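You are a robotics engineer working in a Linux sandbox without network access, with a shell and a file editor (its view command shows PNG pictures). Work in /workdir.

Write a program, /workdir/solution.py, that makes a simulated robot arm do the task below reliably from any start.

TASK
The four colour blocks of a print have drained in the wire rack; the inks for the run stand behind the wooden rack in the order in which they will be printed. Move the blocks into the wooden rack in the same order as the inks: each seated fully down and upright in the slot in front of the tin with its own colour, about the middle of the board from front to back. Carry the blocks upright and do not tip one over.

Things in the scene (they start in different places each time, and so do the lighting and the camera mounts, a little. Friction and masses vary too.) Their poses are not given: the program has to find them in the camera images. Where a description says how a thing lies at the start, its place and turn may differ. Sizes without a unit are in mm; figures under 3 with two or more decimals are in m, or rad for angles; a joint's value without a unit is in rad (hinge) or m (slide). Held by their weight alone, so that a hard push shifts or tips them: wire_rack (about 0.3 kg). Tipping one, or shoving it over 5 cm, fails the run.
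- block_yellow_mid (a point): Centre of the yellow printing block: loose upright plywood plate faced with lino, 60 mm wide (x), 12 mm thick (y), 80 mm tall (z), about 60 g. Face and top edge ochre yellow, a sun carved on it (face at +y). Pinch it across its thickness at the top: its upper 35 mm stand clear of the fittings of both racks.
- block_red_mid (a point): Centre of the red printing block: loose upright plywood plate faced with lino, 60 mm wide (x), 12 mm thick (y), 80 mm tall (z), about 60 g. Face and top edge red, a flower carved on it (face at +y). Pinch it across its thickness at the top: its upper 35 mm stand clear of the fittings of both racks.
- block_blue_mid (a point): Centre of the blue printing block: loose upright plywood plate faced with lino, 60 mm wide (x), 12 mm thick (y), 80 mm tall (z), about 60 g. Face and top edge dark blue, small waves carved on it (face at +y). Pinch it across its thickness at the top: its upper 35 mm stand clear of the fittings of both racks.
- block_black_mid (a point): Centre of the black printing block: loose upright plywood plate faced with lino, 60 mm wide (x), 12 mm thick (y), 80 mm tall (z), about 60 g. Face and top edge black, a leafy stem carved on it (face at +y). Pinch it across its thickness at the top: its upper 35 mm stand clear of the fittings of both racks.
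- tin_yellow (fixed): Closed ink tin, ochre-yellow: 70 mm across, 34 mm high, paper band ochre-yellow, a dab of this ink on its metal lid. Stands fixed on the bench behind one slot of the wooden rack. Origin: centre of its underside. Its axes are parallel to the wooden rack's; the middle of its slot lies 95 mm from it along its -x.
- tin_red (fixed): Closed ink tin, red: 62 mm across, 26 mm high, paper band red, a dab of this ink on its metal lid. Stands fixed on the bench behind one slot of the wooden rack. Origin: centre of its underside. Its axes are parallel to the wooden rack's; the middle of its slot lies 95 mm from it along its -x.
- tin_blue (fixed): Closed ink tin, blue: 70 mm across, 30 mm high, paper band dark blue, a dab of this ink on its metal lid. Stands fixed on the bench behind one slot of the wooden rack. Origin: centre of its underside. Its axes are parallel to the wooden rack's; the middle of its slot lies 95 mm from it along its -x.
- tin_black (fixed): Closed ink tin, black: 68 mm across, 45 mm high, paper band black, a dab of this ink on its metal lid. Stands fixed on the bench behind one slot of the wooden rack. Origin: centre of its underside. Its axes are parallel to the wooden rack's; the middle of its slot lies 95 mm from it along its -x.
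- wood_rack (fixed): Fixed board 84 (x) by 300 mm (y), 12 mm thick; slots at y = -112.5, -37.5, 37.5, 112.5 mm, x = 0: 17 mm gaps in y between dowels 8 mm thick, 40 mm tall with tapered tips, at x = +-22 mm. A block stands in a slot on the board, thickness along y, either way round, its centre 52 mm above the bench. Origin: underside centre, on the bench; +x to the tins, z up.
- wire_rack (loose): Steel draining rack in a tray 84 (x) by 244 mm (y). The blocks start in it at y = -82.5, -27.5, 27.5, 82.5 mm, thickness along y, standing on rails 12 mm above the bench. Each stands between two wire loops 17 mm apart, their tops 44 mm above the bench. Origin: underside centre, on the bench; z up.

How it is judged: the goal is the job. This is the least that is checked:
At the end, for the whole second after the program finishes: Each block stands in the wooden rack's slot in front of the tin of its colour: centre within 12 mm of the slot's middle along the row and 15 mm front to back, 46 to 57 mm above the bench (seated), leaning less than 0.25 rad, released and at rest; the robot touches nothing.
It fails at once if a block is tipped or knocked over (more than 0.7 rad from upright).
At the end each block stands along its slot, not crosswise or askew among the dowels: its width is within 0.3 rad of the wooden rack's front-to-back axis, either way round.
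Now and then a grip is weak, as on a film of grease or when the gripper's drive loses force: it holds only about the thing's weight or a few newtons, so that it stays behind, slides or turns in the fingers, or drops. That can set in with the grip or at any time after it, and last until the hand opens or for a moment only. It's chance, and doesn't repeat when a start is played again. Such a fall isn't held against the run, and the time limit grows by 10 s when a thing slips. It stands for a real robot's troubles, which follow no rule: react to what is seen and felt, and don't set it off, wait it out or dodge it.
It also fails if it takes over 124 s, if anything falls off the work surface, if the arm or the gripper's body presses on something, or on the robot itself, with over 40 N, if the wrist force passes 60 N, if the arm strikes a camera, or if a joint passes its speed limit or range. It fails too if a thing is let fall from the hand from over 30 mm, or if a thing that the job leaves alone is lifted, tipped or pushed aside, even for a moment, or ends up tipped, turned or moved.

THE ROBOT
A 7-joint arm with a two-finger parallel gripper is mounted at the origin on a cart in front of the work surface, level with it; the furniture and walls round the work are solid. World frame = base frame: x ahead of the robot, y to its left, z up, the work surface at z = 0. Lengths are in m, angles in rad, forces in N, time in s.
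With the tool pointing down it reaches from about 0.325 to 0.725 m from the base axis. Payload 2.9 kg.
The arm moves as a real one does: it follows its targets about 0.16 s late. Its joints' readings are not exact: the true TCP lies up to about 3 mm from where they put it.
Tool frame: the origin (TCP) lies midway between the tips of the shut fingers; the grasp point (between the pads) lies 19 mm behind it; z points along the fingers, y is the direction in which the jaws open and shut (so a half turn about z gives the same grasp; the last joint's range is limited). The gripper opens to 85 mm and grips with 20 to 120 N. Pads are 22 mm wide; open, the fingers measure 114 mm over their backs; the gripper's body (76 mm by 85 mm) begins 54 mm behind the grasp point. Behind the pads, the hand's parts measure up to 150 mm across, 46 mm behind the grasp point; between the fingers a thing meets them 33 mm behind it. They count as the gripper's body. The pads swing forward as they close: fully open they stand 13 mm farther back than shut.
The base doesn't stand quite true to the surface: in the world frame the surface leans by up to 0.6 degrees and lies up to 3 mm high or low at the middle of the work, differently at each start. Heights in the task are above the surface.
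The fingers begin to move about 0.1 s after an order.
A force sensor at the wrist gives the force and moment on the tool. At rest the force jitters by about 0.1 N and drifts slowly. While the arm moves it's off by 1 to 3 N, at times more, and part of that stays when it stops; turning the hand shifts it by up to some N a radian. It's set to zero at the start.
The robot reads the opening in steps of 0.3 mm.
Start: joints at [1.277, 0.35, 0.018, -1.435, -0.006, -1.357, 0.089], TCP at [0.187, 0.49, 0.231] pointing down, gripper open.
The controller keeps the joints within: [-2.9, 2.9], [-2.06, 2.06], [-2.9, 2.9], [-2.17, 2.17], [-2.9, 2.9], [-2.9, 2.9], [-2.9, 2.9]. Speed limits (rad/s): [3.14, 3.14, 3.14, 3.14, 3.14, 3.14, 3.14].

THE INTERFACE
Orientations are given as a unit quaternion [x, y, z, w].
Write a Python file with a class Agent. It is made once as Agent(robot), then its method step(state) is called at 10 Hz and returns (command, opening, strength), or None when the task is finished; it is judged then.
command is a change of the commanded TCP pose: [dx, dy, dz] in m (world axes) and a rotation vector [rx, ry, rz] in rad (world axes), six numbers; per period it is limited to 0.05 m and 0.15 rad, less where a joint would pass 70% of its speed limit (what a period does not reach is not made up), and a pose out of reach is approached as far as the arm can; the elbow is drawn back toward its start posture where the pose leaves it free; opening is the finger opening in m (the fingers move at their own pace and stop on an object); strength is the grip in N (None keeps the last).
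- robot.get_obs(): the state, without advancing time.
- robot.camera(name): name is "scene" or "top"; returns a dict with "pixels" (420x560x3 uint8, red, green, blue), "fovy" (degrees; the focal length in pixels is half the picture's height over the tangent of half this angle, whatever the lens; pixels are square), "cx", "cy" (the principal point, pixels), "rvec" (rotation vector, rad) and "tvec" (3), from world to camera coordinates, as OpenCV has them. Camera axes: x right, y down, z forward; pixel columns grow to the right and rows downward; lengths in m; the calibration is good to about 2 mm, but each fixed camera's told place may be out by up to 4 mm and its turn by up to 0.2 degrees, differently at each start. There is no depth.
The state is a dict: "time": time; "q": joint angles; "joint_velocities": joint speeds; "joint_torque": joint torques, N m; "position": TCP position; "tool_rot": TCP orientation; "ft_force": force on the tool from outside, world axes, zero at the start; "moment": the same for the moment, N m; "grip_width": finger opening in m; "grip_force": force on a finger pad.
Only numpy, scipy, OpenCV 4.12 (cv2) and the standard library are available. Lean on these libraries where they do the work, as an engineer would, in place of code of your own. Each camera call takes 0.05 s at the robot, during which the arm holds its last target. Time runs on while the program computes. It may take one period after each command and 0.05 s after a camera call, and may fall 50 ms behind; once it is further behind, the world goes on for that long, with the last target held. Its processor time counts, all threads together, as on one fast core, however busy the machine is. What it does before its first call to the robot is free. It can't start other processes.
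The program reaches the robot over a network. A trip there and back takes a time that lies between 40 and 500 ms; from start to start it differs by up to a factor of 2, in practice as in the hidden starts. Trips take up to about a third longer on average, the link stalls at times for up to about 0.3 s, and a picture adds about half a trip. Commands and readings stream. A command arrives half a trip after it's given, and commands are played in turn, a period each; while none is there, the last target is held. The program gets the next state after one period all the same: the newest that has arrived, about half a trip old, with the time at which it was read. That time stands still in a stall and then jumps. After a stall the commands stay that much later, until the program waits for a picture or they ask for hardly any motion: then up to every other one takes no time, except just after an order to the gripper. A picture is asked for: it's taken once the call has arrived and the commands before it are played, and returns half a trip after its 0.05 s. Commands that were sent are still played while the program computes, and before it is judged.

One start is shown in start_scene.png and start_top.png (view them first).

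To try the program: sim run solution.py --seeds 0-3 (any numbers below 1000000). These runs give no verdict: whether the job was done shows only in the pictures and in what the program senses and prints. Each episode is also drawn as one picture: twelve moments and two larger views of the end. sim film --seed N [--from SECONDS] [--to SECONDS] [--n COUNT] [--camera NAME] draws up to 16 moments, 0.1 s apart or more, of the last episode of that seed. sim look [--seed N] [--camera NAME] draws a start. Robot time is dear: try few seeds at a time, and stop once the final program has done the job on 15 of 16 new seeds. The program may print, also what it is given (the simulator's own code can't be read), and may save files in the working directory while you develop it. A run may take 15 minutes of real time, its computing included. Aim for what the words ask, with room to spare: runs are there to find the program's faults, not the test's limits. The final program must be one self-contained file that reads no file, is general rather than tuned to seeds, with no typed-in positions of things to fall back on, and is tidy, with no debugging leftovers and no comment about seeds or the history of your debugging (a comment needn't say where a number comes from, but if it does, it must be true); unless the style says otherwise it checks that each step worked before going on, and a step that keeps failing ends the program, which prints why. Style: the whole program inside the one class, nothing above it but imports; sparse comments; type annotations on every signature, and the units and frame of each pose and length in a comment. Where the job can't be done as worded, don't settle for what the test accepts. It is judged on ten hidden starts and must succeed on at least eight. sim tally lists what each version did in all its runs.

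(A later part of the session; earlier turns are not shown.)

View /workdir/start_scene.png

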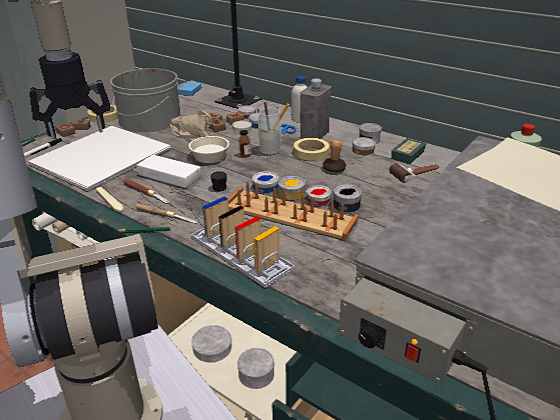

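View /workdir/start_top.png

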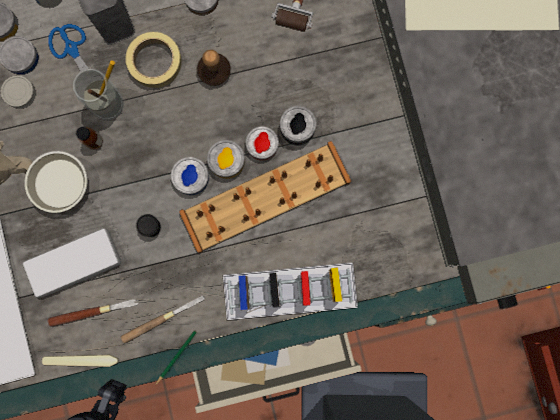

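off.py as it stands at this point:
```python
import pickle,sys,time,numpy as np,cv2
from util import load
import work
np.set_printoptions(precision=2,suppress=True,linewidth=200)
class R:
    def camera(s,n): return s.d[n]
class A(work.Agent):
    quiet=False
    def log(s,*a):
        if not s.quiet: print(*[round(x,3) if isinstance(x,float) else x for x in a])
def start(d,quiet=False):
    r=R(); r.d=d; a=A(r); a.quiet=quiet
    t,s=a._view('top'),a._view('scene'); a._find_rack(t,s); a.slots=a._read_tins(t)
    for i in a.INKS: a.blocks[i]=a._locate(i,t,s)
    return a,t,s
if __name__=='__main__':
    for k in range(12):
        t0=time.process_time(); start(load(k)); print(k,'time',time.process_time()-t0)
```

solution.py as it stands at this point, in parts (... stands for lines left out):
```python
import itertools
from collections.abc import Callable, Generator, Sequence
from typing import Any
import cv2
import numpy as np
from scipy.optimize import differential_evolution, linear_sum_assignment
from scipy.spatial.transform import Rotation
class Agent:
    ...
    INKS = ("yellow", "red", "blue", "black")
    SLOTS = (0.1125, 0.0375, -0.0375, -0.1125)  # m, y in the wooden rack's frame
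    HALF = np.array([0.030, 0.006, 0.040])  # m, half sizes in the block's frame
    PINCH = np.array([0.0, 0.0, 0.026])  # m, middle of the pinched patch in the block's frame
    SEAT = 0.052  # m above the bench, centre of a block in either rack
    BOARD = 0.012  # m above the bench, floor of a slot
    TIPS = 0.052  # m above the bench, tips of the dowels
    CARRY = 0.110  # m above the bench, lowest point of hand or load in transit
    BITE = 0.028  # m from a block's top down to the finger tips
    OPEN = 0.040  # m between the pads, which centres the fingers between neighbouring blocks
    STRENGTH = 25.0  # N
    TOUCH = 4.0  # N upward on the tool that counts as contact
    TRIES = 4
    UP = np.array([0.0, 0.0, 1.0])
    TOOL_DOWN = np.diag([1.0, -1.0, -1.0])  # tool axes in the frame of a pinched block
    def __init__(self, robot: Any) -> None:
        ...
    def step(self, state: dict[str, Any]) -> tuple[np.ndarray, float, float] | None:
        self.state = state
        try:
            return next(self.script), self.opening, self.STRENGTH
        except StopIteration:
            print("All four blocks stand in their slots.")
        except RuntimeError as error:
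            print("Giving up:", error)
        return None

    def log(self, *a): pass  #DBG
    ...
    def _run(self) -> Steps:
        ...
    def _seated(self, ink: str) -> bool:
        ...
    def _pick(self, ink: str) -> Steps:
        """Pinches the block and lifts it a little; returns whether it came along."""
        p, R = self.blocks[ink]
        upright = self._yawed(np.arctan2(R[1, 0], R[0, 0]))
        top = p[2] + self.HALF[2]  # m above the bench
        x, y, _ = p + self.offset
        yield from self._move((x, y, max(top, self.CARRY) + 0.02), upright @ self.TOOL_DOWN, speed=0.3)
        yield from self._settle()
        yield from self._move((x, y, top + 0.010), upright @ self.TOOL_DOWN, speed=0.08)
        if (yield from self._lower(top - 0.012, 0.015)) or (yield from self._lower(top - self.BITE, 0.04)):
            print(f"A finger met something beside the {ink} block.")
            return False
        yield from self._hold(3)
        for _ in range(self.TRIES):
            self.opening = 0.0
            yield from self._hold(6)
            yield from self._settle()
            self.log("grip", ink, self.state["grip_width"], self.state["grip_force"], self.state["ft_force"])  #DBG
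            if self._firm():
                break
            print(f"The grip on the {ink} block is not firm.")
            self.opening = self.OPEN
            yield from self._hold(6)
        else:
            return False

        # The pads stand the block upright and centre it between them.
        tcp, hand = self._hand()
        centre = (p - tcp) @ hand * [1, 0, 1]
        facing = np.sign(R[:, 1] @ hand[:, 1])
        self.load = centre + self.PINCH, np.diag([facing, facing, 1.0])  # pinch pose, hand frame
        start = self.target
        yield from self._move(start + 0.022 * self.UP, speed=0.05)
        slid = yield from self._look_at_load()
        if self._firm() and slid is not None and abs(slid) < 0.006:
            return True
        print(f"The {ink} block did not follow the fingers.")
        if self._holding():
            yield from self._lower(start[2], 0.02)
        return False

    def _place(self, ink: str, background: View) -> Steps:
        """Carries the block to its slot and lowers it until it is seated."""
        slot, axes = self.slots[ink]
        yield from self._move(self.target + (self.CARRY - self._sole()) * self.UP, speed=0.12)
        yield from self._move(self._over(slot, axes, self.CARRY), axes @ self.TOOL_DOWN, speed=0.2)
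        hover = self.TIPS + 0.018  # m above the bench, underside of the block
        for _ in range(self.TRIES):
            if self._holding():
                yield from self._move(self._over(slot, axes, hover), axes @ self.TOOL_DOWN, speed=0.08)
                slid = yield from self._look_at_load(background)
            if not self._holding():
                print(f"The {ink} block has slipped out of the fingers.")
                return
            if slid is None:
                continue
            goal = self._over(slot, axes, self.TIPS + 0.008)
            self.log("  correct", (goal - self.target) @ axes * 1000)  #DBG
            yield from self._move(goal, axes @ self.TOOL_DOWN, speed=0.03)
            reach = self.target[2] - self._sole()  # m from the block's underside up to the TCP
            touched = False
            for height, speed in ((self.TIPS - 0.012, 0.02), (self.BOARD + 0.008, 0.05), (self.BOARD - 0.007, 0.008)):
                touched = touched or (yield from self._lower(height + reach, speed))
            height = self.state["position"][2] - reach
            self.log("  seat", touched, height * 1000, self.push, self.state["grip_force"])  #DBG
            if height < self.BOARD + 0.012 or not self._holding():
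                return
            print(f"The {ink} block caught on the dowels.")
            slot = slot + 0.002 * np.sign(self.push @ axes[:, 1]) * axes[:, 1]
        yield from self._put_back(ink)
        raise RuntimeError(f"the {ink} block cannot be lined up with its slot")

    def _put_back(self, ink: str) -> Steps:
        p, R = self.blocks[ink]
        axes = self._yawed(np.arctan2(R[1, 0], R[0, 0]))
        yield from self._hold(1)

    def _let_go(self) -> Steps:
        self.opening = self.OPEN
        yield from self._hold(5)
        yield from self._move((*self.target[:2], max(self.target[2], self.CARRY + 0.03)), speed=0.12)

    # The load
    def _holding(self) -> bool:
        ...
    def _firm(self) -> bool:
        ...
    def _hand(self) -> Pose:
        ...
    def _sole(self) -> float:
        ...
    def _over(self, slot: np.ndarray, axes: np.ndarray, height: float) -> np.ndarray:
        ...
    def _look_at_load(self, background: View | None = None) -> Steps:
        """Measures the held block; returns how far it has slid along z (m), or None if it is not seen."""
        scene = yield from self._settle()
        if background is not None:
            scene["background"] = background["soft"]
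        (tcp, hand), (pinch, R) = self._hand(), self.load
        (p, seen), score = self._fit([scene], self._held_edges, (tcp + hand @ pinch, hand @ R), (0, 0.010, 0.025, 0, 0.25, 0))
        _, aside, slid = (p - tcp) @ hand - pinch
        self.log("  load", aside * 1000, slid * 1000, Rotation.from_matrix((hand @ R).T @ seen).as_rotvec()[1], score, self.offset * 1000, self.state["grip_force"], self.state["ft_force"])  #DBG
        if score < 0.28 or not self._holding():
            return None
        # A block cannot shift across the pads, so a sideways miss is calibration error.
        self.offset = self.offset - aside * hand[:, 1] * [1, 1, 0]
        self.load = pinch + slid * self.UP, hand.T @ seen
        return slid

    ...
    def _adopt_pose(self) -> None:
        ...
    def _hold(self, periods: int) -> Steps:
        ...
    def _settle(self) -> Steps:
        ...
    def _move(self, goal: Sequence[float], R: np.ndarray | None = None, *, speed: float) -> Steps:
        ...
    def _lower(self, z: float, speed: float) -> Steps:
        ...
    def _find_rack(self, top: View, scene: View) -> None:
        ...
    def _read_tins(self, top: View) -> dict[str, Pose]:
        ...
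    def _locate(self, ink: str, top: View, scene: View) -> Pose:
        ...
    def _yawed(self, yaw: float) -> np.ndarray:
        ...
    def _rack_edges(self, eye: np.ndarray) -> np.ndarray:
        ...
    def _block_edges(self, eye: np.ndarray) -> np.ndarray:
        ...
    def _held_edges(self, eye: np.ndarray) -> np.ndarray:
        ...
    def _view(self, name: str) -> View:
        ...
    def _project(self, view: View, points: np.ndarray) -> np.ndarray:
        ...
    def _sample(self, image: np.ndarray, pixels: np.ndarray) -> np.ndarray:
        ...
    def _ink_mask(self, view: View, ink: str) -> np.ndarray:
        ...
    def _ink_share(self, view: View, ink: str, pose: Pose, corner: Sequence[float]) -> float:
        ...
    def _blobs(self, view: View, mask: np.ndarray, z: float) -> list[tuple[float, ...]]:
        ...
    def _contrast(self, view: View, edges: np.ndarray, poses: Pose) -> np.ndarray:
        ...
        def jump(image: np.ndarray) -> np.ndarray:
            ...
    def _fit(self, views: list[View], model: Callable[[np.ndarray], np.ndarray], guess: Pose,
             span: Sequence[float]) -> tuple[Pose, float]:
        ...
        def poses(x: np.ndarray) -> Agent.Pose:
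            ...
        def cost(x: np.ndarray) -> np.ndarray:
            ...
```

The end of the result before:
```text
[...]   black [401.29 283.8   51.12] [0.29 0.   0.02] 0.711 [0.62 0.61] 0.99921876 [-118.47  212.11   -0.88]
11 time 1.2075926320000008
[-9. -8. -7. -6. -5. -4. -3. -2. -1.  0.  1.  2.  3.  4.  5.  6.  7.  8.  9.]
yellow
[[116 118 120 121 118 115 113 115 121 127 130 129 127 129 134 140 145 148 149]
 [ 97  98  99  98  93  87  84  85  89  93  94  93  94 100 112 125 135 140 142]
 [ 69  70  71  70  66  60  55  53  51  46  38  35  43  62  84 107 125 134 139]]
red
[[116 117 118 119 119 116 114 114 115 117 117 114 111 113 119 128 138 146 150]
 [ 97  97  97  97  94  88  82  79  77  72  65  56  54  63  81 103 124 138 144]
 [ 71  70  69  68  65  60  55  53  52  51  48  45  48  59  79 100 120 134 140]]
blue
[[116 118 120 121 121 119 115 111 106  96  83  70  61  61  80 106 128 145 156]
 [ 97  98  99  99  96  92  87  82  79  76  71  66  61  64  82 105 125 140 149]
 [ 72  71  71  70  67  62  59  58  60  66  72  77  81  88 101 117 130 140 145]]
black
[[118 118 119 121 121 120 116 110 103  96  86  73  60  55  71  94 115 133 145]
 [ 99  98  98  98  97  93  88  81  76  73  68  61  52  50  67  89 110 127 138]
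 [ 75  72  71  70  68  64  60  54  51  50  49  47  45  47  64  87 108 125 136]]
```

```bash
cd /workdir; cat > p3.py <<'E'
from off import *
from scipy.spatial.transform import Rotation
ims=[]
def draw(a,v,model,p,Rm,k=8):
    u,w=a._project(v,p-[0,0,.022]).astype(int); x0,y0=u-20,w-30
    im=cv2.resize(v['rgb'][y0:y0+60,x0:x0+40],None,fx=k,fy=k,interpolation=cv2.INTER_NEAREST)
    for e in model((v['eye']-p)@Rm):
        q=((a._project(v,e@Rm.T+p)-[x0,y0]+.5)*k-.5).round().astype(int); cv2.line(im,tuple(map(int,q[0])),tuple(map(int,q[1])),(0,255,0),1)
    return im
if __name__=='__main__':
  for f in ('7db6b6','1aa5c7'):
    r=pickle.load(open(f'data/run_{f}.pkl','rb')); P=[p for p in r['pics'] if p[0]=='scene']
    a,t,s=start(dict(top=r['pics'][0][2],scene=P[0][2]),True)
    be=a._block_edges
    for n,ink in enumerate(a.slots):
        if 4+4*n>=len(P): break
        g=r['st'][P[2+4*n][1]][0]; p,Rb=a.blocks[ink]
        hand=Rotation.from_quat(g['tool_rot']).as_matrix()@a.TOOL_DOWN
        pinch=(p-g['position']+a.offset)@hand*[1,0,1]+a.PINCH
        for j in (2,3,4):
            st=r['st'][P[j+4*n][1]][0]; hand=Rotation.from_quat(st['tool_rot']).as_matrix()@a.TOOL_DOWN
            a.robot.d={'scene':P[j+4*n][2]}; out=[]
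            for seam in (None,.002):
              for bg in (0,1):
                v=a._view('scene')
                if bg and j>2: v['background']=s['soft']
                def be2(eye):
                    e=be(eye)
                    if seam is None: return e[1:]
                    e[0,:,1]=seam; return e
                a._block_edges=be2
                e=st['position']-a.offset+hand@pinch
                (q,Rq),sc=a._fit([v],a._held_edges,(e,hand),(0,.01,.025,0,.25,0))
                d=(q-e)@hand*1000
                out.append('%5.1f %5.1f %5.2f (%.2f)'%(d[1],d[2],Rotation.from_matrix(hand.T@Rq).as_rotvec()[1],sc))
            print(f,'%-7s'%ink,j,' | '.join(out))
            if j<4: ims.append(draw(a,v,a._held_edges,q,Rq))
  cv2.imwrite('pics/A.png',np.vstack([np.hstack(ims[:6]),np.hstack(ims[6:12])])[...,::-1])
E
OMP_NUM_THREADS=1 python3 p3.py
```

View /workdir/pics/A.png

```text
7db6b6 yellow  2   0.6   1.2  0.02 (0.36) |   0.6   1.2  0.02 (0.36) |   1.4   1.0  0.02 (0.37) |   1.4   1.0  0.02 (0.37)
7db6b6 yellow  3   0.9   3.2 -0.04 (0.43) |   0.3   3.0 -0.01 (0.42) |   1.1  -1.5  0.09 (0.40) |   1.8   2.1 -0.01 (0.39)
7db6b6 yellow  4   1.5   2.3  0.00 (0.42) |   1.7   2.3 -0.01 (0.42) |   1.2   3.6 -0.04 (0.39) |   0.9   2.7 -0.01 (0.38)
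7db6b6 blue    2  -0.4   1.5  0.01 (0.46) |  -0.4   1.5  0.01 (0.46) |  -1.4   2.5 -0.00 (0.46) |  -1.4   2.5 -0.00 (0.46)
7db6b6 blue    3   0.8   0.1  0.07 (0.49) |   0.9   0.5  0.07 (0.46) |   0.6   3.7 -0.02 (0.52) |   0.2   0.4  0.07 (0.48)
7db6b6 blue    4   0.8   0.3  0.05 (0.49) |   0.7   2.0  0.03 (0.46) |   0.4   3.6 -0.02 (0.51) |   0.2   3.1  0.01 (0.50)
7db6b6 red     2  -0.6   1.8  0.01 (0.42) |  -0.6   1.8  0.01 (0.42) |   0.8   0.4 -0.00 (0.43) |   0.8   0.4 -0.00 (0.43)
7db6b6 red     3   0.3   2.5 -0.04 (0.46) |  -4.2   7.9 -0.05 (0.44) |  -0.1   2.9 -0.04 (0.47) |  -0.2   4.3  0.01 (0.45)
7db6b6 red     4  -2.8   5.8 -0.09 (0.47) |  -2.7   5.5 -0.08 (0.45) |   0.6   3.3 -0.04 (0.49) |   0.3   5.0 -0.00 (0.46)
7db6b6 black   2   1.9   1.6 -0.00 (0.49) |   1.9   1.6 -0.00 (0.49) |   2.6   1.0  0.02 (0.50) |   2.6   1.0  0.02 (0.50)
7db6b6 black   3   2.0   3.0 -0.04 (0.50) |   2.0   2.1 -0.05 (0.49) |   1.8   3.2 -0.04 (0.53) |   1.9   2.1 -0.05 (0.53)
7db6b6 black   4   1.5   2.2 -0.01 (0.49) |   1.4   2.2 -0.02 (0.48) |   1.3   2.2 -0.02 (0.53) |   1.3   2.0 -0.01 (0.50)
1aa5c7 black   2   2.2  -0.7 -0.03 (0.39) |   2.2  -0.7 -0.03 (0.39) |   1.2  -0.5 -0.01 (0.40) |   1.2  -0.5 -0.01 (0.40)
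1aa5c7 black   3   0.7   2.0 -0.02 (0.44) |   0.9   2.1 -0.03 (0.43) |   2.5   1.0 -0.03 (0.44) |   2.4   1.0 -0.03 (0.42)
1aa5c7 black   4   0.9   2.5 -0.03 (0.44) |   1.0   2.5 -0.03 (0.42) |   2.4   1.7 -0.03 (0.43) |   2.2   1.6 -0.03 (0.42)
1aa5c7 yellow  2   2.5   0.1 -0.01 (0.40) |   2.5   0.1 -0.01 (0.40) |   3.6  -0.6 -0.02 (0.37) |   3.6  -0.6 -0.02 (0.37)
1aa5c7 yellow  3   3.7 -16.5 -0.01 (0.33) |   1.3  24.4  0.18 (0.17) |   3.9  -7.0  0.01 (0.29) |  -9.0  23.1  0.07 (0.17)
1aa5c7 yellow  4   7.1 -16.9 -0.02 (0.33) |   1.7  24.7  0.18 (0.18) |   7.0  -7.2  0.01 (0.28) |  -8.3  17.1  0.13 (0.16)
1aa5c7 blue    2   3.0  -0.1 -0.00 (0.40) |   3.0  -0.1 -0.00 (0.40) |   5.9  -2.8 -0.05 (0.43) |   5.9  -2.8 -0.05 (0.43)
1aa5c7 blue    3  -1.0   0.5  0.01 (0.42) |  -0.5   1.8 -0.02 (0.38) |  -1.8   0.7  0.01 (0.40) |  -1.4   2.5 -0.04 (0.37)
1aa5c7 blue    4  -1.2   1.3  0.02 (0.42) |  -1.2   1.2  0.02 (0.40) |  -2.3  -0.7  0.03 (0.42) |  -2.0   1.2  0.02 (0.39)
```

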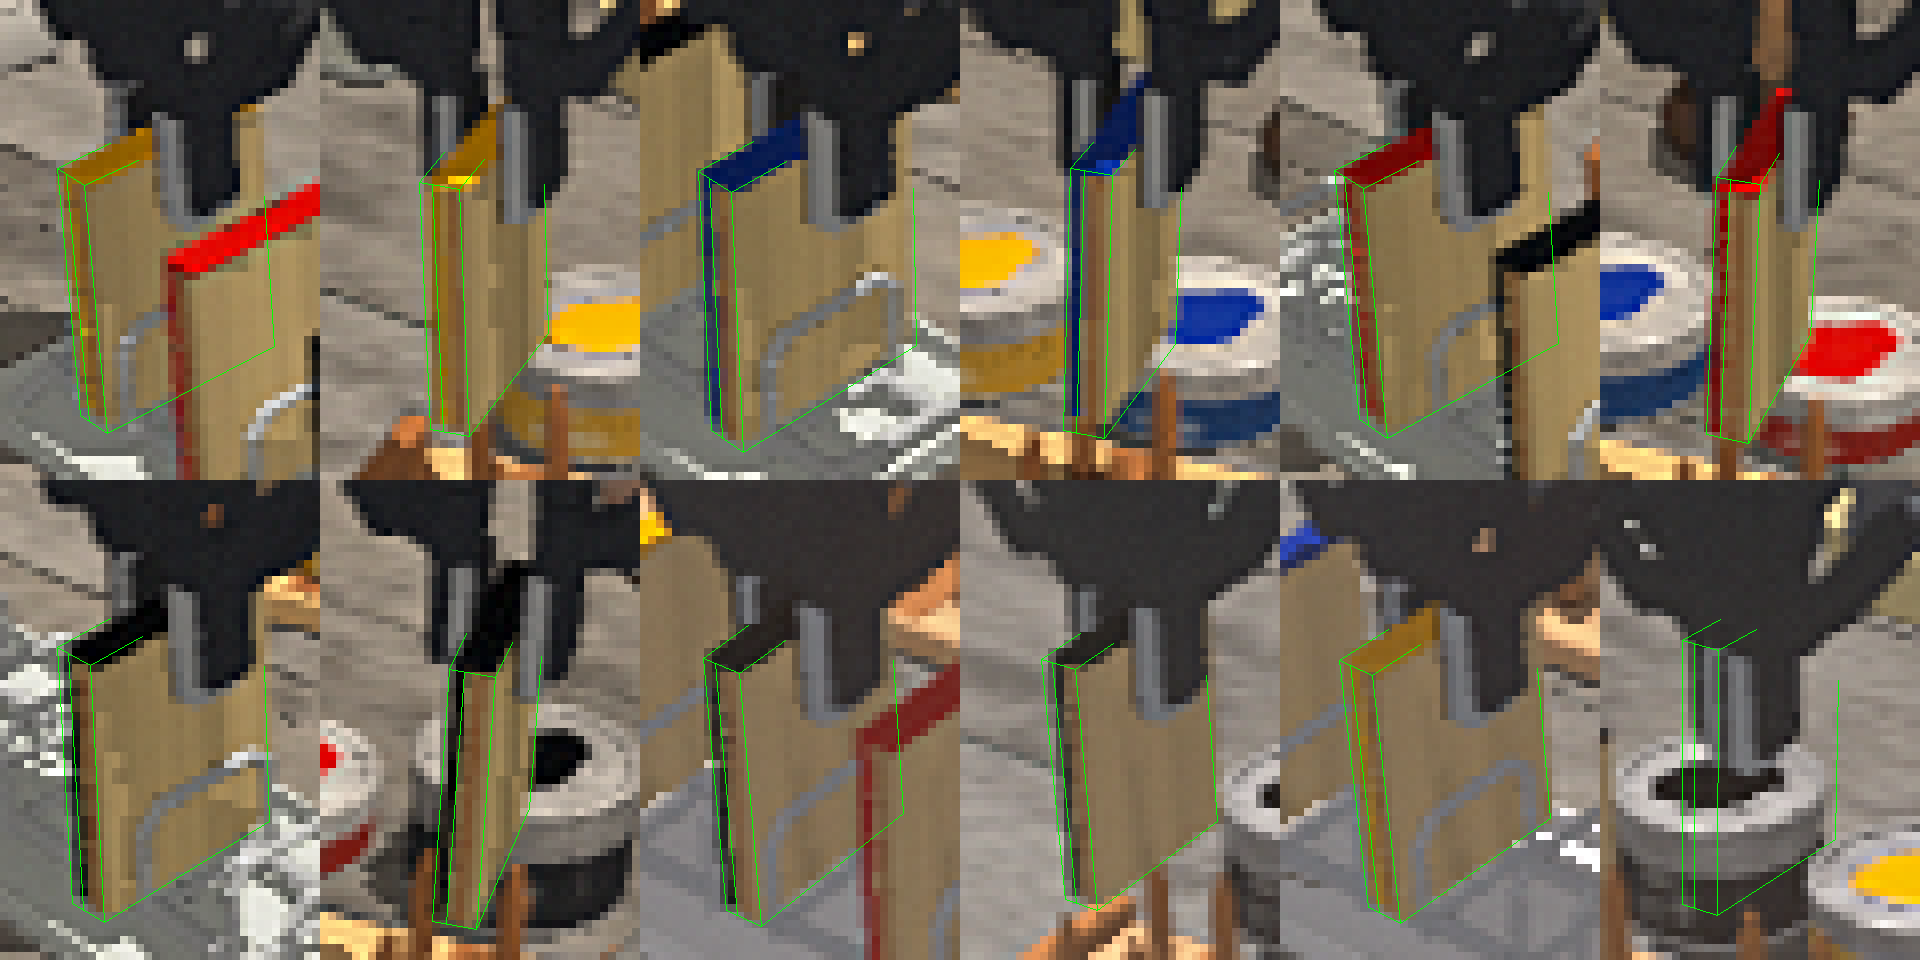

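```bash
cd /workdir; python3 - <<'E'
s=open('work.py').read()
def rep(a,b):
    global s
    assert s.count(a)==1,a
    s=s.replace(a,b)
rep('''            ways = [(p, R), (p, R * [-1, -1, 1])]
            fits = [self._fit([top, scene], self._block_edges, way, (0.003, 0.008, 0.005, 0.2, 0, 0.05), inked) for way in ways]
            pose, score = max(fits, key=lambda fit: fit[1])
''','''            pose, score = self._fit([top, scene], self._block_edges, (p, R), (0.003, 0.008, 0.005, 0.2, 0, 0.05), inked)
''')
rep("np.array([f[1] for f in fits])","score")
rep("CARRY = 0.110","CARRY = 0.118")
rep('''        centre = (p - tcp) @ hand * [1, 0, 1]
        facing = np.sign(R[:, 1] @ hand[:, 1])
        self.load = centre + self.PINCH, np.diag([facing, facing, 1.0])  # pinch pose, hand frame
''','''        self.load = (p - tcp) @ hand * [1, 0, 1] + self.PINCH, np.eye(3)  # pose of the pinch, hand frame
''')
rep('''        slid = yield from self._look_at_load()
        if self._firm() and slid is not None and abs(slid) < 0.006:''','''        _, slid = yield from self._look_at_load()
        if self._firm() and abs(slid) < 0.006:''')
rep('''        for _ in range(self.TRIES):
            if self._holding():
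                yield from self._move(self._over(slot, axes, hover), axes @ self.TOOL_DOWN, speed=0.08)
                slid = yield from self._look_at_load(background)
''','''        for attempt in range(self.TRIES):
            yield from self._move(self._over(slot, axes, hover), axes @ self.TOOL_DOWN, speed=0.08)
            aside, _ = yield from self._look_at_load(background)
''')
rep("            if slid is None:\n","            if attempt == 0 and abs(aside) > 0.003:\n")
rep("        yield from self._put_back(ink)\n","")
s=s[:s.index("    def _put_back")]+s[s.index("    def _let_go"):]
rep('"""Measures the held block; returns how far it has slid along z (m), or None if it is not seen."""','"""Measures the held block; returns how far it is seen off its expected y and z (m, hand frame)."""')
rep("            return None\n        # A block","            return 0.0, 0.0\n        # A block")
rep("self.offset - aside *","self.offset - 0.6 * aside *")
rep("        return slid\n","        return aside, slid\n")
rep("max(top, self.CARRY) + 0.02)","self.CARRY + 0.01)")
open('work.py','w').write(s)
E
cat > mk.sh <<'E'
cat work.py dbg_tail.py > dbg.py
grep -v '#DBG' work.py | cat -s > solution.py
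E
sh mk.sh; time sim run dbg.py --seeds 0,2,3,4 | cut -c1-170
```

```text
seed 0: ran (71.85 s, 0.57 s of it while the program computed)
  peaks (forces smoothed over 0.04 s; joint_speed as a share of its limit): {'wrist_N': 17.22, 'joint_speed': 0.25}
  printed:
    0.0 rack [551.01 224.35   0.  ] [np.float64(0.4), np.float64(0.09), np.float64(0.08)] 0.4632 [-0.6  -3.71  0.  ]
    0.0 tins ['black', 'yellow', 'blue', 'red'] [1. 1. 1. 1.]
    0.0   yellow [397.7  227.75  52.85] [ 0.17 -0.   -0.  ] 0.692 0.5418 1.0 [-146.35    8.3     0.85]
    0.0   red [418.02 119.89  52.28] [0.19 0.   0.  ] 0.644 0.5415 1.0 [-156.75   49.04    0.28]
    0.0   blue [375.38 279.12  54.1 ] [0.21 0.   0.03] 0.5238 0.4849 1.0 [-153.54  138.84    2.1 ]
    0.0   black [410.71 172.56  53.07] [ 0.23 -0.    0.01] 0.6754 0.5452 1.0 [-149.16 -123.34    1.07]
    /workdir/data/run_0655a5.pkl
    6.5 grip black 0.0116 31.1742 [ 0.25 -0.17  9.32]
    7.8   load 2.8166 -2.2036 0.0101 0.4278 [ 0.3   1.85 -0.  ] 29.7027 [ 0.64  0.05 -1.09]
    11.1   load 0.4286 3.501 -0.0458 0.4703 [0.69 0.21 0.  ] 29.7026 [ 0.22 -0.22 -0.65]
    11.1   correct [ -1.11  -0.76 -12.95]
    14.4   seat True 13.7456 [-0.66  0.72  5.56] 31.1239
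    17.2   yellow [397.75 227.73  53.73] [0.18 0.   0.  ] 0.6985 0.5442 1.0 [-146.31    8.26    1.73]
    17.2   red [418.13 119.91  52.48] [0.2 0.  0. ] 0.6415 0.5629 1.0 [-156.64   49.02    0.48]
    17.2   blue [375.67 280.16  53.86] [0.22 0.   0.05] 0.5576 0.5058 1.0 [-152.98  139.75    1.86]
    17.2   black [521.4  331.14  53.43] [0.3  0.   0.02] 0.4794 0.4364 0.9983073 [ 1.17 -1.69  1.43]
    23.9 grip yellow 0.0116 32.0735 [ 0.19 -0.09  6.92]
    25.1   load 0.8427 -2.5163 0.0016 0.3574 [ 0.76 -0.04  0.  ] 31.0648 [ 0.22 -0.12 -0.89]
    28.4   load -1.4994 2.8541 0.0048 0.3747 [ 0.85 -0.53  0.  ] 31.1049 [ 0.11  0.03 -0.34]
    28.4   correct [ -0.05   0.83 -12.86]
    31.8   seat True 13.6844 [-1.   -0.06  7.51] 32.1738
    34.7   yellow [541.62 258.86  53.14] [ 0.28 -0.   -0.01] 0.6154 0.5 1.0 [ 0.55 -1.74  1.14]
    34.7   red [418.33 119.91  52.3 ] [ 0.2 -0.  -0. ] 0.6386 0.5605 1.0 [-156.45   48.97    0.3 ]
    34.7   blue [375.27 279.42  54.33] [ 0.22 -0.    0.04] 0.5492 0.5035 1.0 [-153.57  139.16    2.33]
    34.7   black [519.56 336.88  54.26] [0.3  0.   0.18] 0.4784 0.4496 1.0 [0.99 4.34 2.26]
    41.3 grip blue 0.0116 31.0621 [0.07 0.11 5.65]
    42.6   load 1.6362 -1.8402 -0.0192 0.437 [0.6  0.33 0.  ] 30.243 [ 0.21 -0.28 -0.62]
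    46.2   load -1.1233 0.8836 -0.0095 0.3712 [ 0.82 -0.63  0.  ] 30.2437 [ 0.15 -0.04 -0.43]
    46.2   correct [ -0.33   0.8  -10.32]
    49.7   seat True 11.633 [-0.37  0.48  6.58] 31.8729
    52.5   yellow [541.92 259.02  52.91] [ 0.28 -0.   -0.01] 0.6089 0.4933 1.0 [ 0.88 -1.67  0.91]
    52.5   red [418.13 119.85  52.27] [ 0.2 -0.  -0. ] 0.6509 0.5645 1.0 [-156.65   48.96    0.27]
    52.5   blue [561.81 185.74  52.83] [0.29 0.   0.  ] 0.5682 0.4932 1.0 [-0.34 -2.6   0.83]
    52.5   black [521.2  330.92  53.55] [0.3  0.   0.03] 0.4787 0.4438 1.0 [ 0.92 -1.85  1.55]
    59.0 grip red 0.0116 31.4858 [-0.06  0.1   7.5 ]
    60.2   load -0.0501 -0.7973 -0.0041 0.4806 [0.64 0.02 0.  ] 30.325 [ 0.58  0.18 -0.79]
    63.6   load -1.8828 2.4765 -0.0192 0.4039 [0.63 0.05 0.  ] 30.3508 [ 0.37  0.04 -0.56]
    63.6   correct [ -0.64   1.42 -11.83]
    67.1   seat True 12.8012 [-0.74  0.26  6.74] 31.9778
    70.2   yellow [541.96 259.26  52.98] [ 0.27 -0.   -0.01] 0.6062 0.4917 1.0 [ 0.98 -1.45  0.98]
    70.2   red [583.22 115.38  51.4 ] [ 0.3 -0.   0. ] 0.546 0.4551 1.0 [ 0.71 -1.13 -0.6 ]
    70.2   blue [561.94 185.91  52.67] [ 0.29  0.   -0.  ] 0.5743 0.4962 1.0 [-0.16 -2.46  0.67]
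    70.2   black [521.14 330.94  53.11] [0.3  0.   0.02] 0.4821 0.4439 1.0 [ 0.87 -1.81  1.11]
    All four blocks stand in their slots.
seed 2: ran (76.72 s, 0.62 s of it while the program computed)
  peaks (forces smoothed over 0.04 s; joint_speed as a share of its limit): {'wrist_N': 12.43, 'joint_speed': 0.26}
  printed:
    0.0 rack [591.37 166.21   0.  ] [np.float64(0.49), np.float64(0.09), np.float64(0.1)] 0.5143 [ 7.1 -1.3  0. ]
    0.0 tins ['black', 'yellow', 'blue', 'red'] [1. 1. 1. 1.]
    0.0   yellow [397.97 223.62  52.29] [0.66 0.   0.  ] 0.713 0.5994 1.0 [-167.74   74.59    0.29]
    0.0   red [429.17 177.4   51.44] [ 0.72 -0.    0.  ] 0.6275 0.5532 1.0 [-151.62  171.2    -0.56]
    0.0   blue [357.05 261.68  50.47] [0.67 0.   0.02] 0.5572 0.5213 1.0 [-195.56  198.05   -1.53]
    0.0   black [462.84 134.45  50.9 ] [ 0.68 -0.    0.  ] 0.6011 0.5647 1.0 [-132.17 -104.79   -1.1 ]
    /workdir/data/run_330335.pkl
    7.1 grip black 0.0116 32.107 [-0.74  0.24 11.57]
    8.4   load 1.9794 0.1858 -0.0545 0.4988 [-3.55  0.65 -0.  ] 30.2475 [ 0.06 -0.16 -0.51]
    11.8   load 1.744 0.7166 -0.0058 0.5122 [-2.8  -0.27  0.  ] 30.2479 [ 0.04 -0.18 -0.41]
    11.8   correct [ -0.2   -1.08 -10.29]
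    15.3   seat True 11.0073 [-0.36  0.57  4.35] 31.4701
    18.1   yellow [398.64 223.92  52.3 ] [ 0.67 -0.    0.  ] 0.7123 0.6005 1.0 [-167.01   74.67    0.3 ]
    18.1   red [429.22 177.17  51.44] [ 0.72  0.   -0.  ] 0.6313 0.5566 1.0 [-151.65  170.96   -0.56]
    18.1   blue [357.02 261.79  50.21] [0.67 0.   0.02] 0.5823 0.5199 1.0 [-195.56  198.16   -1.79]
    18.1   black [556.01 271.95  51.78] [0.3  0.   0.01] 0.6299 0.5602 0.9991537 [-2.48 -1.03 -0.22]
    24.6 grip yellow 0.0113 31.7823 [ 0.19 -0.37  2.45]
    25.9   load -3.4799 2.0868 -0.0104 0.4576 [-2.49 -1.27  0.  ] 31.3342 [-0.34  0.17 -0.64]
    29.4   load 2.7624 -2.899 -0.0253 0.4333 [-3.79  0.36  0.  ] 11.2972 [-0.28 -0.24 -0.59]
    29.4   correct [-0.63 -1.72 -5.58]
    33.2   seat False 9.4037 [-0.18  0.1   2.06] 11.3585
    36.2   yellow [578.1  200.61  52.41] [0.3  0.   0.01] 0.5725 0.4863 1.0 [-2.49 -0.71  0.41]
    36.2   red [429.61 177.23  51.21] [ 0.72  0.   -0.  ] 0.6397 0.5619 1.0 [-151.25  170.91   -0.79]
    36.2   blue [357.34 261.81  49.94] [0.67 0.   0.02] 0.5787 0.5193 1.0 [-195.25  198.09   -2.06]
    36.2   black [555.93 271.82  52.19] [0.3  0.   0.01] 0.627 0.5596 1.0 [-2.59 -1.13  0.19]
    42.7 grip blue 0.0119 2.1596 [-0.18  0.02  0.17]
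    The grip on the blue block is not firm.
    44.6 grip blue 0.0116 29.8657 [-0.32  0.31  0.7 ]
    45.9   load -2.8729 2.4837 -0.0296 0.5105 [-3.3  -1.22  0.  ] 29.683 [-0.09  0.03 -0.84]
    49.7   load 1.9763 -9.972 0.0441 0.4389 [-4.37  0.14  0.  ] 31.6247 [ 0.07  0.08 -0.87]
    49.7   correct [ 1.32 -1.24  1.04]
    53.3   seat False 8.6889 [-0.24 -0.18  0.13] 32.154
    56.3   yellow [580.15 200.84  52.15] [0.31 0.   0.01] 0.5804 0.4972 1.0 [-0.47 -1.1   0.15]
    56.3   red [429.68 177.35  51.07] [ 0.72 -0.    0.  ] 0.6371 0.5591 0.99928385 [-151.15  171.     -0.93]
    56.3   blue [602.3  128.9   52.52] [ 0.31 -0.   -0.  ] 0.569 0.4931 0.9982422 [-0.61 -1.38  0.52]
    56.3   black [556.05 272.03  52.05] [0.3  0.   0.01] 0.6223 0.5558 0.9985677 [-2.41 -0.97  0.05]
    63.0 grip red 0.0116 31.5045 [ 0.04 -0.46  4.4 ]
    64.4   load -1.4387 1.4866 -0.0386 0.4557 [-4.02 -1.    0.  ] 30.7659 [-0.35  0.07 -0.74]
    68.0   load 2.0987 -1.3195 0.0119 0.4427 [-4.58 -0.35  0.  ] 30.7849 [-0.21  0.01 -0.55]
    68.0   correct [ 0.34 -1.28 -7.81]
    71.7   seat False 9.5425 [0.11 0.38 3.64] 31.7927
    75.0   yellow [579.86 200.59  52.16] [0.31 0.   0.01] 0.5747 0.4917 1.0 [-0.82 -1.25  0.16]
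    75.0   red [624.16  57.47  51.58] [ 0.33 -0.    0.  ] 0.609 0.5003 1.0 [-0.86 -1.08 -0.42]
    75.0   blue [602.1  128.46  52.15] [ 0.32 -0.   -0.  ] 0.5756 0.4936 1.0 [-0.93 -1.73  0.15]
    75.0   black [555.9  271.92  51.99] [ 0.31 -0.    0.01] 0.6308 0.5601 0.99609375 [-2.59 -1.03 -0.01]
    All four blocks stand in their slots.
seed 3: ran (84.94 s, 0.94 s of it while the program computed)
  peaks (forces smoothed over 0.04 s; joint_speed as a share of its limit): {'wrist_N': 29.1, 'joint_speed': 0.25}
  printed:
    0.0 rack [556.79 243.29   0.  ] [np.float64(0.47), np.float64(0.1), np.float64(0.1)] 0.5301 [4.6  0.58 0.  ]
    0.0 tins ['blue', 'red', 'black', 'yellow'] [1. 1. 1. 1.]
    0.0   yellow [403.05 218.05  49.76] [ 0.64 -0.   -0.01] 0.6032 0.5522 1.0 [-150.61  152.37   -2.24]
    0.0   red [437.9  175.75  49.81] [0.67 0.   0.01] 0.6442 0.5376 1.0 [-136.12  -50.48   -2.19]
    0.0   blue [366.49 259.17  48.44] [ 0.64 -0.   -0.03] 0.5437 0.4941 1.0 [-167.15  -20.14   -3.56]
    0.0   black [218.39 234.39  51.61] [-1.29  0.    0.03] 0.4424 0.2945 0.6423177 [-312.42  167.83   -0.39]
    0.0   black [475.54 133.16  50.78] [ 0.67  0.   -0.01] 0.7054 0.6052 0.9968099 [-119.2   -29.75   -1.22]
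    /workdir/data/run_236866.pkl
    6.6 grip blue 0.0116 32.9388 [-2.02 -0.5  10.1 ]
    7.9   load -2.6598 0.8126 -0.0245 0.4805 [-2.3  -0.29 -0.  ] 31.3634 [-0.81  0.16 -1.27]
    11.3   load -0.9002 0.9346 -0.0284 0.4901 [-3.25  0.99 -0.  ] 31.3993 [-0.28 -0.09 -1.23]
    11.3   correct [-0.81  0.78 -9.71]
    14.9   seat True 9.947 [-0.61  0.21  5.34] 32.2594
    17.7   yellow [403.13 217.87  49.34] [ 0.64 -0.   -0.01] 0.6105 0.5572 1.0 [-150.61  152.18   -2.66]
    17.7   red [437.92 175.38  49.7 ] [0.67 0.   0.01] 0.6424 0.5541 1.0 [-136.25  -50.83   -2.3 ]
    17.7   blue [509.87 343.49  50.96] [ 0.4  -0.   -0.02] 0.5324 0.5061 1.0 [-1.81 -1.88 -1.04]
    17.7   black [475.65 133.09  50.99] [ 0.67  0.   -0.01] 0.7272 0.6106 0.99296874 [-119.12  -29.85   -1.01]
    24.5 grip red 0.0116 31.2286 [-0.52  0.28  7.33]
    25.8   load 0.6281 -0.9375 0.0048 0.421 [-3.47  1.48 -0.  ] 30.1639 [-0.18  0.08 -1.08]
    29.0   load -0.047 1.1073 -0.0553 0.4855 [-3.24  1.19  0.  ] 30.1086 [ 0.02  0.1  -0.98]
    29.0   correct [-1.49 -0.01 -9.63]
    32.7   seat True 9.3766 [-0.51  0.04  5.11] 31.4699
    35.4   yellow [403.15 218.07  48.92] [ 0.64 -0.   -0.  ] 0.61 0.5588 1.0 [-150.51  152.35   -3.08]
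    35.4   red [540.53 276.74  49.  ] [ 0.4  -0.   -0.01] 0.5028 0.4876 1.0 [-1.15 -0.32 -3.  ]
    35.4   blue [509.36 345.86  52.2 ] [0.4  0.   0.05] 0.5328 0.4992 1.0 [-1.31  0.5   0.2 ]
    35.4   black [475.75 132.71  49.85] [ 0.66  0.   -0.02] 0.7245 0.6083 0.99869794 [-119.19  -30.24   -2.15]
    42.4 grip black 0.0116 31.6534 [-0.66  0.16  7.53]
    43.6   load 1.4246 0.6017 -0.0318 0.4627 [-3.25  1.21  0.  ] 30.4741 [-0.26 -0.15 -0.77]
    46.7   load 0.4718 -0.1039 -0.0606 0.4776 [-2.73  0.54  0.  ] 30.464 [ 0.05 -0.15 -0.79]
    46.7   correct [-1.72 -0.51 -8.24]
    50.4   seat True 8.7296 [-0.33  0.42  5.19] 31.9739
    53.3   yellow [403.22 218.06  48.53] [ 0.65 -0.   -0.  ] 0.6064 0.5558 1.0 [-150.45  152.32   -3.47]
    53.3   red [540.6  276.74  49.22] [ 0.4  -0.   -0.01] 0.5022 0.4889 1.0 [-1.09 -0.35 -2.78]
    53.3   blue [511.34 343.72  51.04] [ 0.44 -0.   -0.03] 0.5357 0.5002 1.0 [-0.38 -2.26 -0.96]
    53.3   black [571.39 205.83  50.81] [ 0.45  0.   -0.02] 0.6395 0.5544 0.9942057 [-2.   -2.65 -1.19]
    59.8 grip yellow 0.0116 31.6765 [-0.14 -0.29  2.4 ]
    61.0   load -1.3556 -0.1217 -0.0025 0.4272 [-2.61  0.28  0.  ] 4.9881 [-0.23  0.55 -0.53]
    The yellow block did not follow the fingers.
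    64.8   yellow [405.53 215.76  49.38] [ 0.64 -0.   -0.  ] 0.5988 0.533 1.0 [-149.28  149.27   -2.62]
    64.8   red [540.53 276.6   49.62] [ 0.4  -0.   -0.01] 0.5001 0.4863 1.0 [-1.21 -0.45 -2.38]
    64.8   blue [510.07 345.71  51.74] [0.42 0.   0.04] 0.5335 0.5103 1.0 [-0.72  0.08 -0.26]
    64.8   black [571.24 205.78  50.92] [ 0.45  0.   -0.02] 0.6383 0.5537 0.99114585 [-2.16 -2.64 -1.08]
    71.4 grip yellow 0.0116 31.2408 [-0.74  0.19  6.42]
    72.7   load -0.303 1.0421 -0.0472 0.4309 [-3.1   0.93  0.  ] 30.315 [-0.39  0.42 -0.8 ]
    76.4   load 0.3521 1.2716 -0.0211 0.4066 [-3.21  1.08  0.  ] 30.2828 [ 0.04  0.09 -0.8 ]
    76.4   correct [-0.55 -0.15 -9.95]
    80.0   seat True 11.0673 [-0.23  0.33  5.01] 31.6302
    83.1   yellow [602.45 137.93  51.92] [ 0.44 -0.   -0.04] 0.5806 0.5121 1.0 [-1.44 -2.32 -0.08]
    83.1   red [540.56 276.71  49.01] [ 0.4  -0.   -0.01] 0.5033 0.487 1.0 [-1.14 -0.36 -2.99]
    83.1   blue [509.98 343.63  50.4 ] [ 0.41 -0.   -0.02] 0.5314 0.5031 0.99895835 [-1.66 -1.78 -1.6 ]
    83.1   black [571.39 205.9   50.4 ] [ 0.45  0.   -0.02] 0.6331 0.5526 0.9953125 [-1.97 -2.59 -1.6 ]
    All four blocks stand in their slots.
seed 4: ran (75.02 s, 0.45 s of it while the program computed)
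  peaks (forces smoothed over 0.04 s; joint_speed as a share of its limit): {'wrist_N': 15.71, 'joint_speed': 0.27}
  printed:
    0.0 rack [580.92 198.7    0.  ] [np.float64(0.42), np.float64(0.09), np.float64(0.15)] 0.4935 [-2.41 -2.22  0.  ]
    0.0 tins ['blue', 'black', 'yellow', 'red'] [1. 1. 1. 1.]
    0.0   yellow [390.88 250.37  53.18] [ 0.58 -0.    0.01] 0.6822 0.5811 1.0 [-166.79  142.21    1.18]
    0.0   red [449.54 156.32  53.68] [ 0.59  0.   -0.  ] 0.6877 0.5838 1.0 [-138.03  110.16    1.68]
    0.0   blue [423.92 205.57  53.57] [ 0.59 -0.    0.01] 0.588 0.537 0.9994792 [-148.21  -60.26    1.57]
    0.0   black [215.53 244.56  52.  ] [-1.32  0.    0.  ] 0.4194 0.2525 0.6577474 [-336.25  112.65   -0.  ]
    0.0   black [483.88 112.12  52.7 ] [ 0.58 -0.   -0.01] 0.6939 0.5983 0.98046875 [-118.03  -92.12    0.7 ]
    /workdir/data/run_1d585d.pkl
    6.8 grip blue 0.0116 32.4009 [-2.5  -1.08 13.53]
    8.1   load 2.3755 0.8452 -0.0435 0.4639 [ 1.2   1.11 -0.  ] 30.2569 [ 0.46  0.35 -0.94]
    11.2   load 3.6796 -1.8343 0.0155 0.4418 [ 2.   -0.08  0.  ] 30.254 [ 0.04  0.32 -0.36]
    12.1   load 1.4634 -0.2132 0.0045 0.4531 [ 2.64 -2.19  0.  ] 30.2551 [ 0.45  0.23 -0.58]
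    12.1   correct [ 0.08 -0.96 -9.78]
    15.9   seat True 10.5083 [-1.22  1.43  6.69] 31.7238
    18.8   yellow [391.02 250.97  53.38] [ 0.59 -0.    0.02] 0.6726 0.5812 1.0 [-166.49  142.74    1.38]
    18.8   red [448.81 155.78  54.1 ] [ 0.6  0.  -0. ] 0.6931 0.5837 1.0 [-138.88  109.86    2.1 ]
    18.8   blue [548.01 303.88  52.03] [ 0.3  0.  -0. ] 0.5988 0.5189 1.0 [-0.9  -2.3   0.03]
    18.8   black [483.84 112.39  53.39] [ 0.59  0.   -0.  ] 0.7195 0.6069 1.0 [-117.98  -91.84    1.39]
    25.7 grip black 0.0116 31.6886 [-2.05 -0.05 10.21]
    27.0   load -1.9786 0.8554 -0.0405 0.4812 [ 2.89 -3.03  0.  ] 30.0739 [-0.01  0.33 -0.82]
    30.2   load 0.5305 0.1469 0.0343 0.4782 [ 2.24 -2.04  0.  ] 30.0919 [ 0.22  0.19 -0.86]
    30.2   correct [  0.85  -0.28 -10.98]
    33.4   seat True 13.3362 [-0.12  0.39  4.15] 31.3081
    36.3   yellow [391.27 250.89  52.94] [ 0.58 -0.    0.01] 0.6762 0.5817 1.0 [-166.28  142.59    0.94]
    36.3   red [448.59 155.76  54.51] [ 0.6   0.   -0.01] 0.6887 0.5822 1.0 [-139.1   109.91    2.51]
    36.3   blue [547.9  304.    52.02] [ 0.3 -0.   0. ] 0.5993 0.5211 1.0 [-0.96 -2.16  0.02]
    36.3   black [572.08 233.72  50.85] [ 0.29  0.   -0.03] 0.6118 0.5441 1.0 [ 1.73 -1.43 -1.15]
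    43.0 grip yellow 0.0116 30.2028 [ 0.52 -0.38  1.86]
    44.3   load 1.6978 -2.935 0.0436 0.4199 [ 2.33 -2.34  0.  ] 29.8733 [ 0.29  0.17 -0.97]
    47.9   load -0.2688 2.6467 -0.064 0.342 [ 2.89 -3.2   0.  ] 29.8946 [ 0.22  0.39 -0.57]
    47.9   correct [ -1.59   0.06 -12.34]
    51.9   seat True 10.466 [-0.71 -0.48  4.73] 31.2229
    55.0   yellow [591.54 159.98  51.63] [ 0.32  0.   -0.02] 0.6193 0.5117 1.0 [-1.1  -2.63 -0.37]
    55.0   red [448.75 155.81  54.12] [ 0.6  0.  -0. ] 0.6953 0.5848 1.0 [-138.93  109.9     2.12]
    55.0   blue [548.02 303.89  52.29] [ 0.3  0.  -0. ] 0.5997 0.5206 1.0 [-0.88 -2.29  0.29]
    55.0   black [571.7  233.35  50.72] [ 0.29  0.   -0.03] 0.6094 0.546 1.0 [ 1.25 -1.67 -1.28]
    62.0 grip red 0.0116 31.1356 [0.2  0.14 5.57]
    63.3   load -2.2271 -0.7815 -0.0242 0.4332 [ 2.84 -3.04  0.  ] 30.4083 [ 0.14 -0.09 -0.43]
    66.5   load 0.4018 1.2117 0.0138 0.4101 [ 2.09 -1.94  0.  ] 30.3301 [ 0.45  0.31 -0.46]
    66.5   correct [  0.36  -0.22 -10.87]
    69.8   seat True 13.0356 [-0.04 -0.06  8.36] 31.8448
    73.2   yellow [591.56 159.94  51.82] [ 0.32  0.   -0.02] 0.6141 0.5119 1.0 [-1.09 -2.68 -0.18]
    73.2   red [614.34  89.04  51.71] [ 0.31  0.   -0.02] 0.6382 0.5304 1.0 [ 0.08 -2.14 -0.29]
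    73.2   blue [547.92 303.9   51.95] [ 0.3 -0.   0. ] 0.5996 0.5202 1.0 [-0.98 -2.25 -0.05]
    73.2   black [572.06 233.61  50.83] [ 0.28  0.   -0.03] 0.6161 0.5475 1.0 [ 1.68 -1.53 -1.17]
    All four blocks stand in their slots.
seed 0 drawn, picture: /workdir/pics/film_18_0.png
seed 2 drawn, picture: /workdir/pics/film_18_2.png
seed 3 drawn, picture: /workdir/pics/film_18_3.png
seed 4 drawn, picture: /workdir/pics/film_18_4.png
4 run

real	5m35.248s
user	0m0.057s
sys	0m0.009s
```

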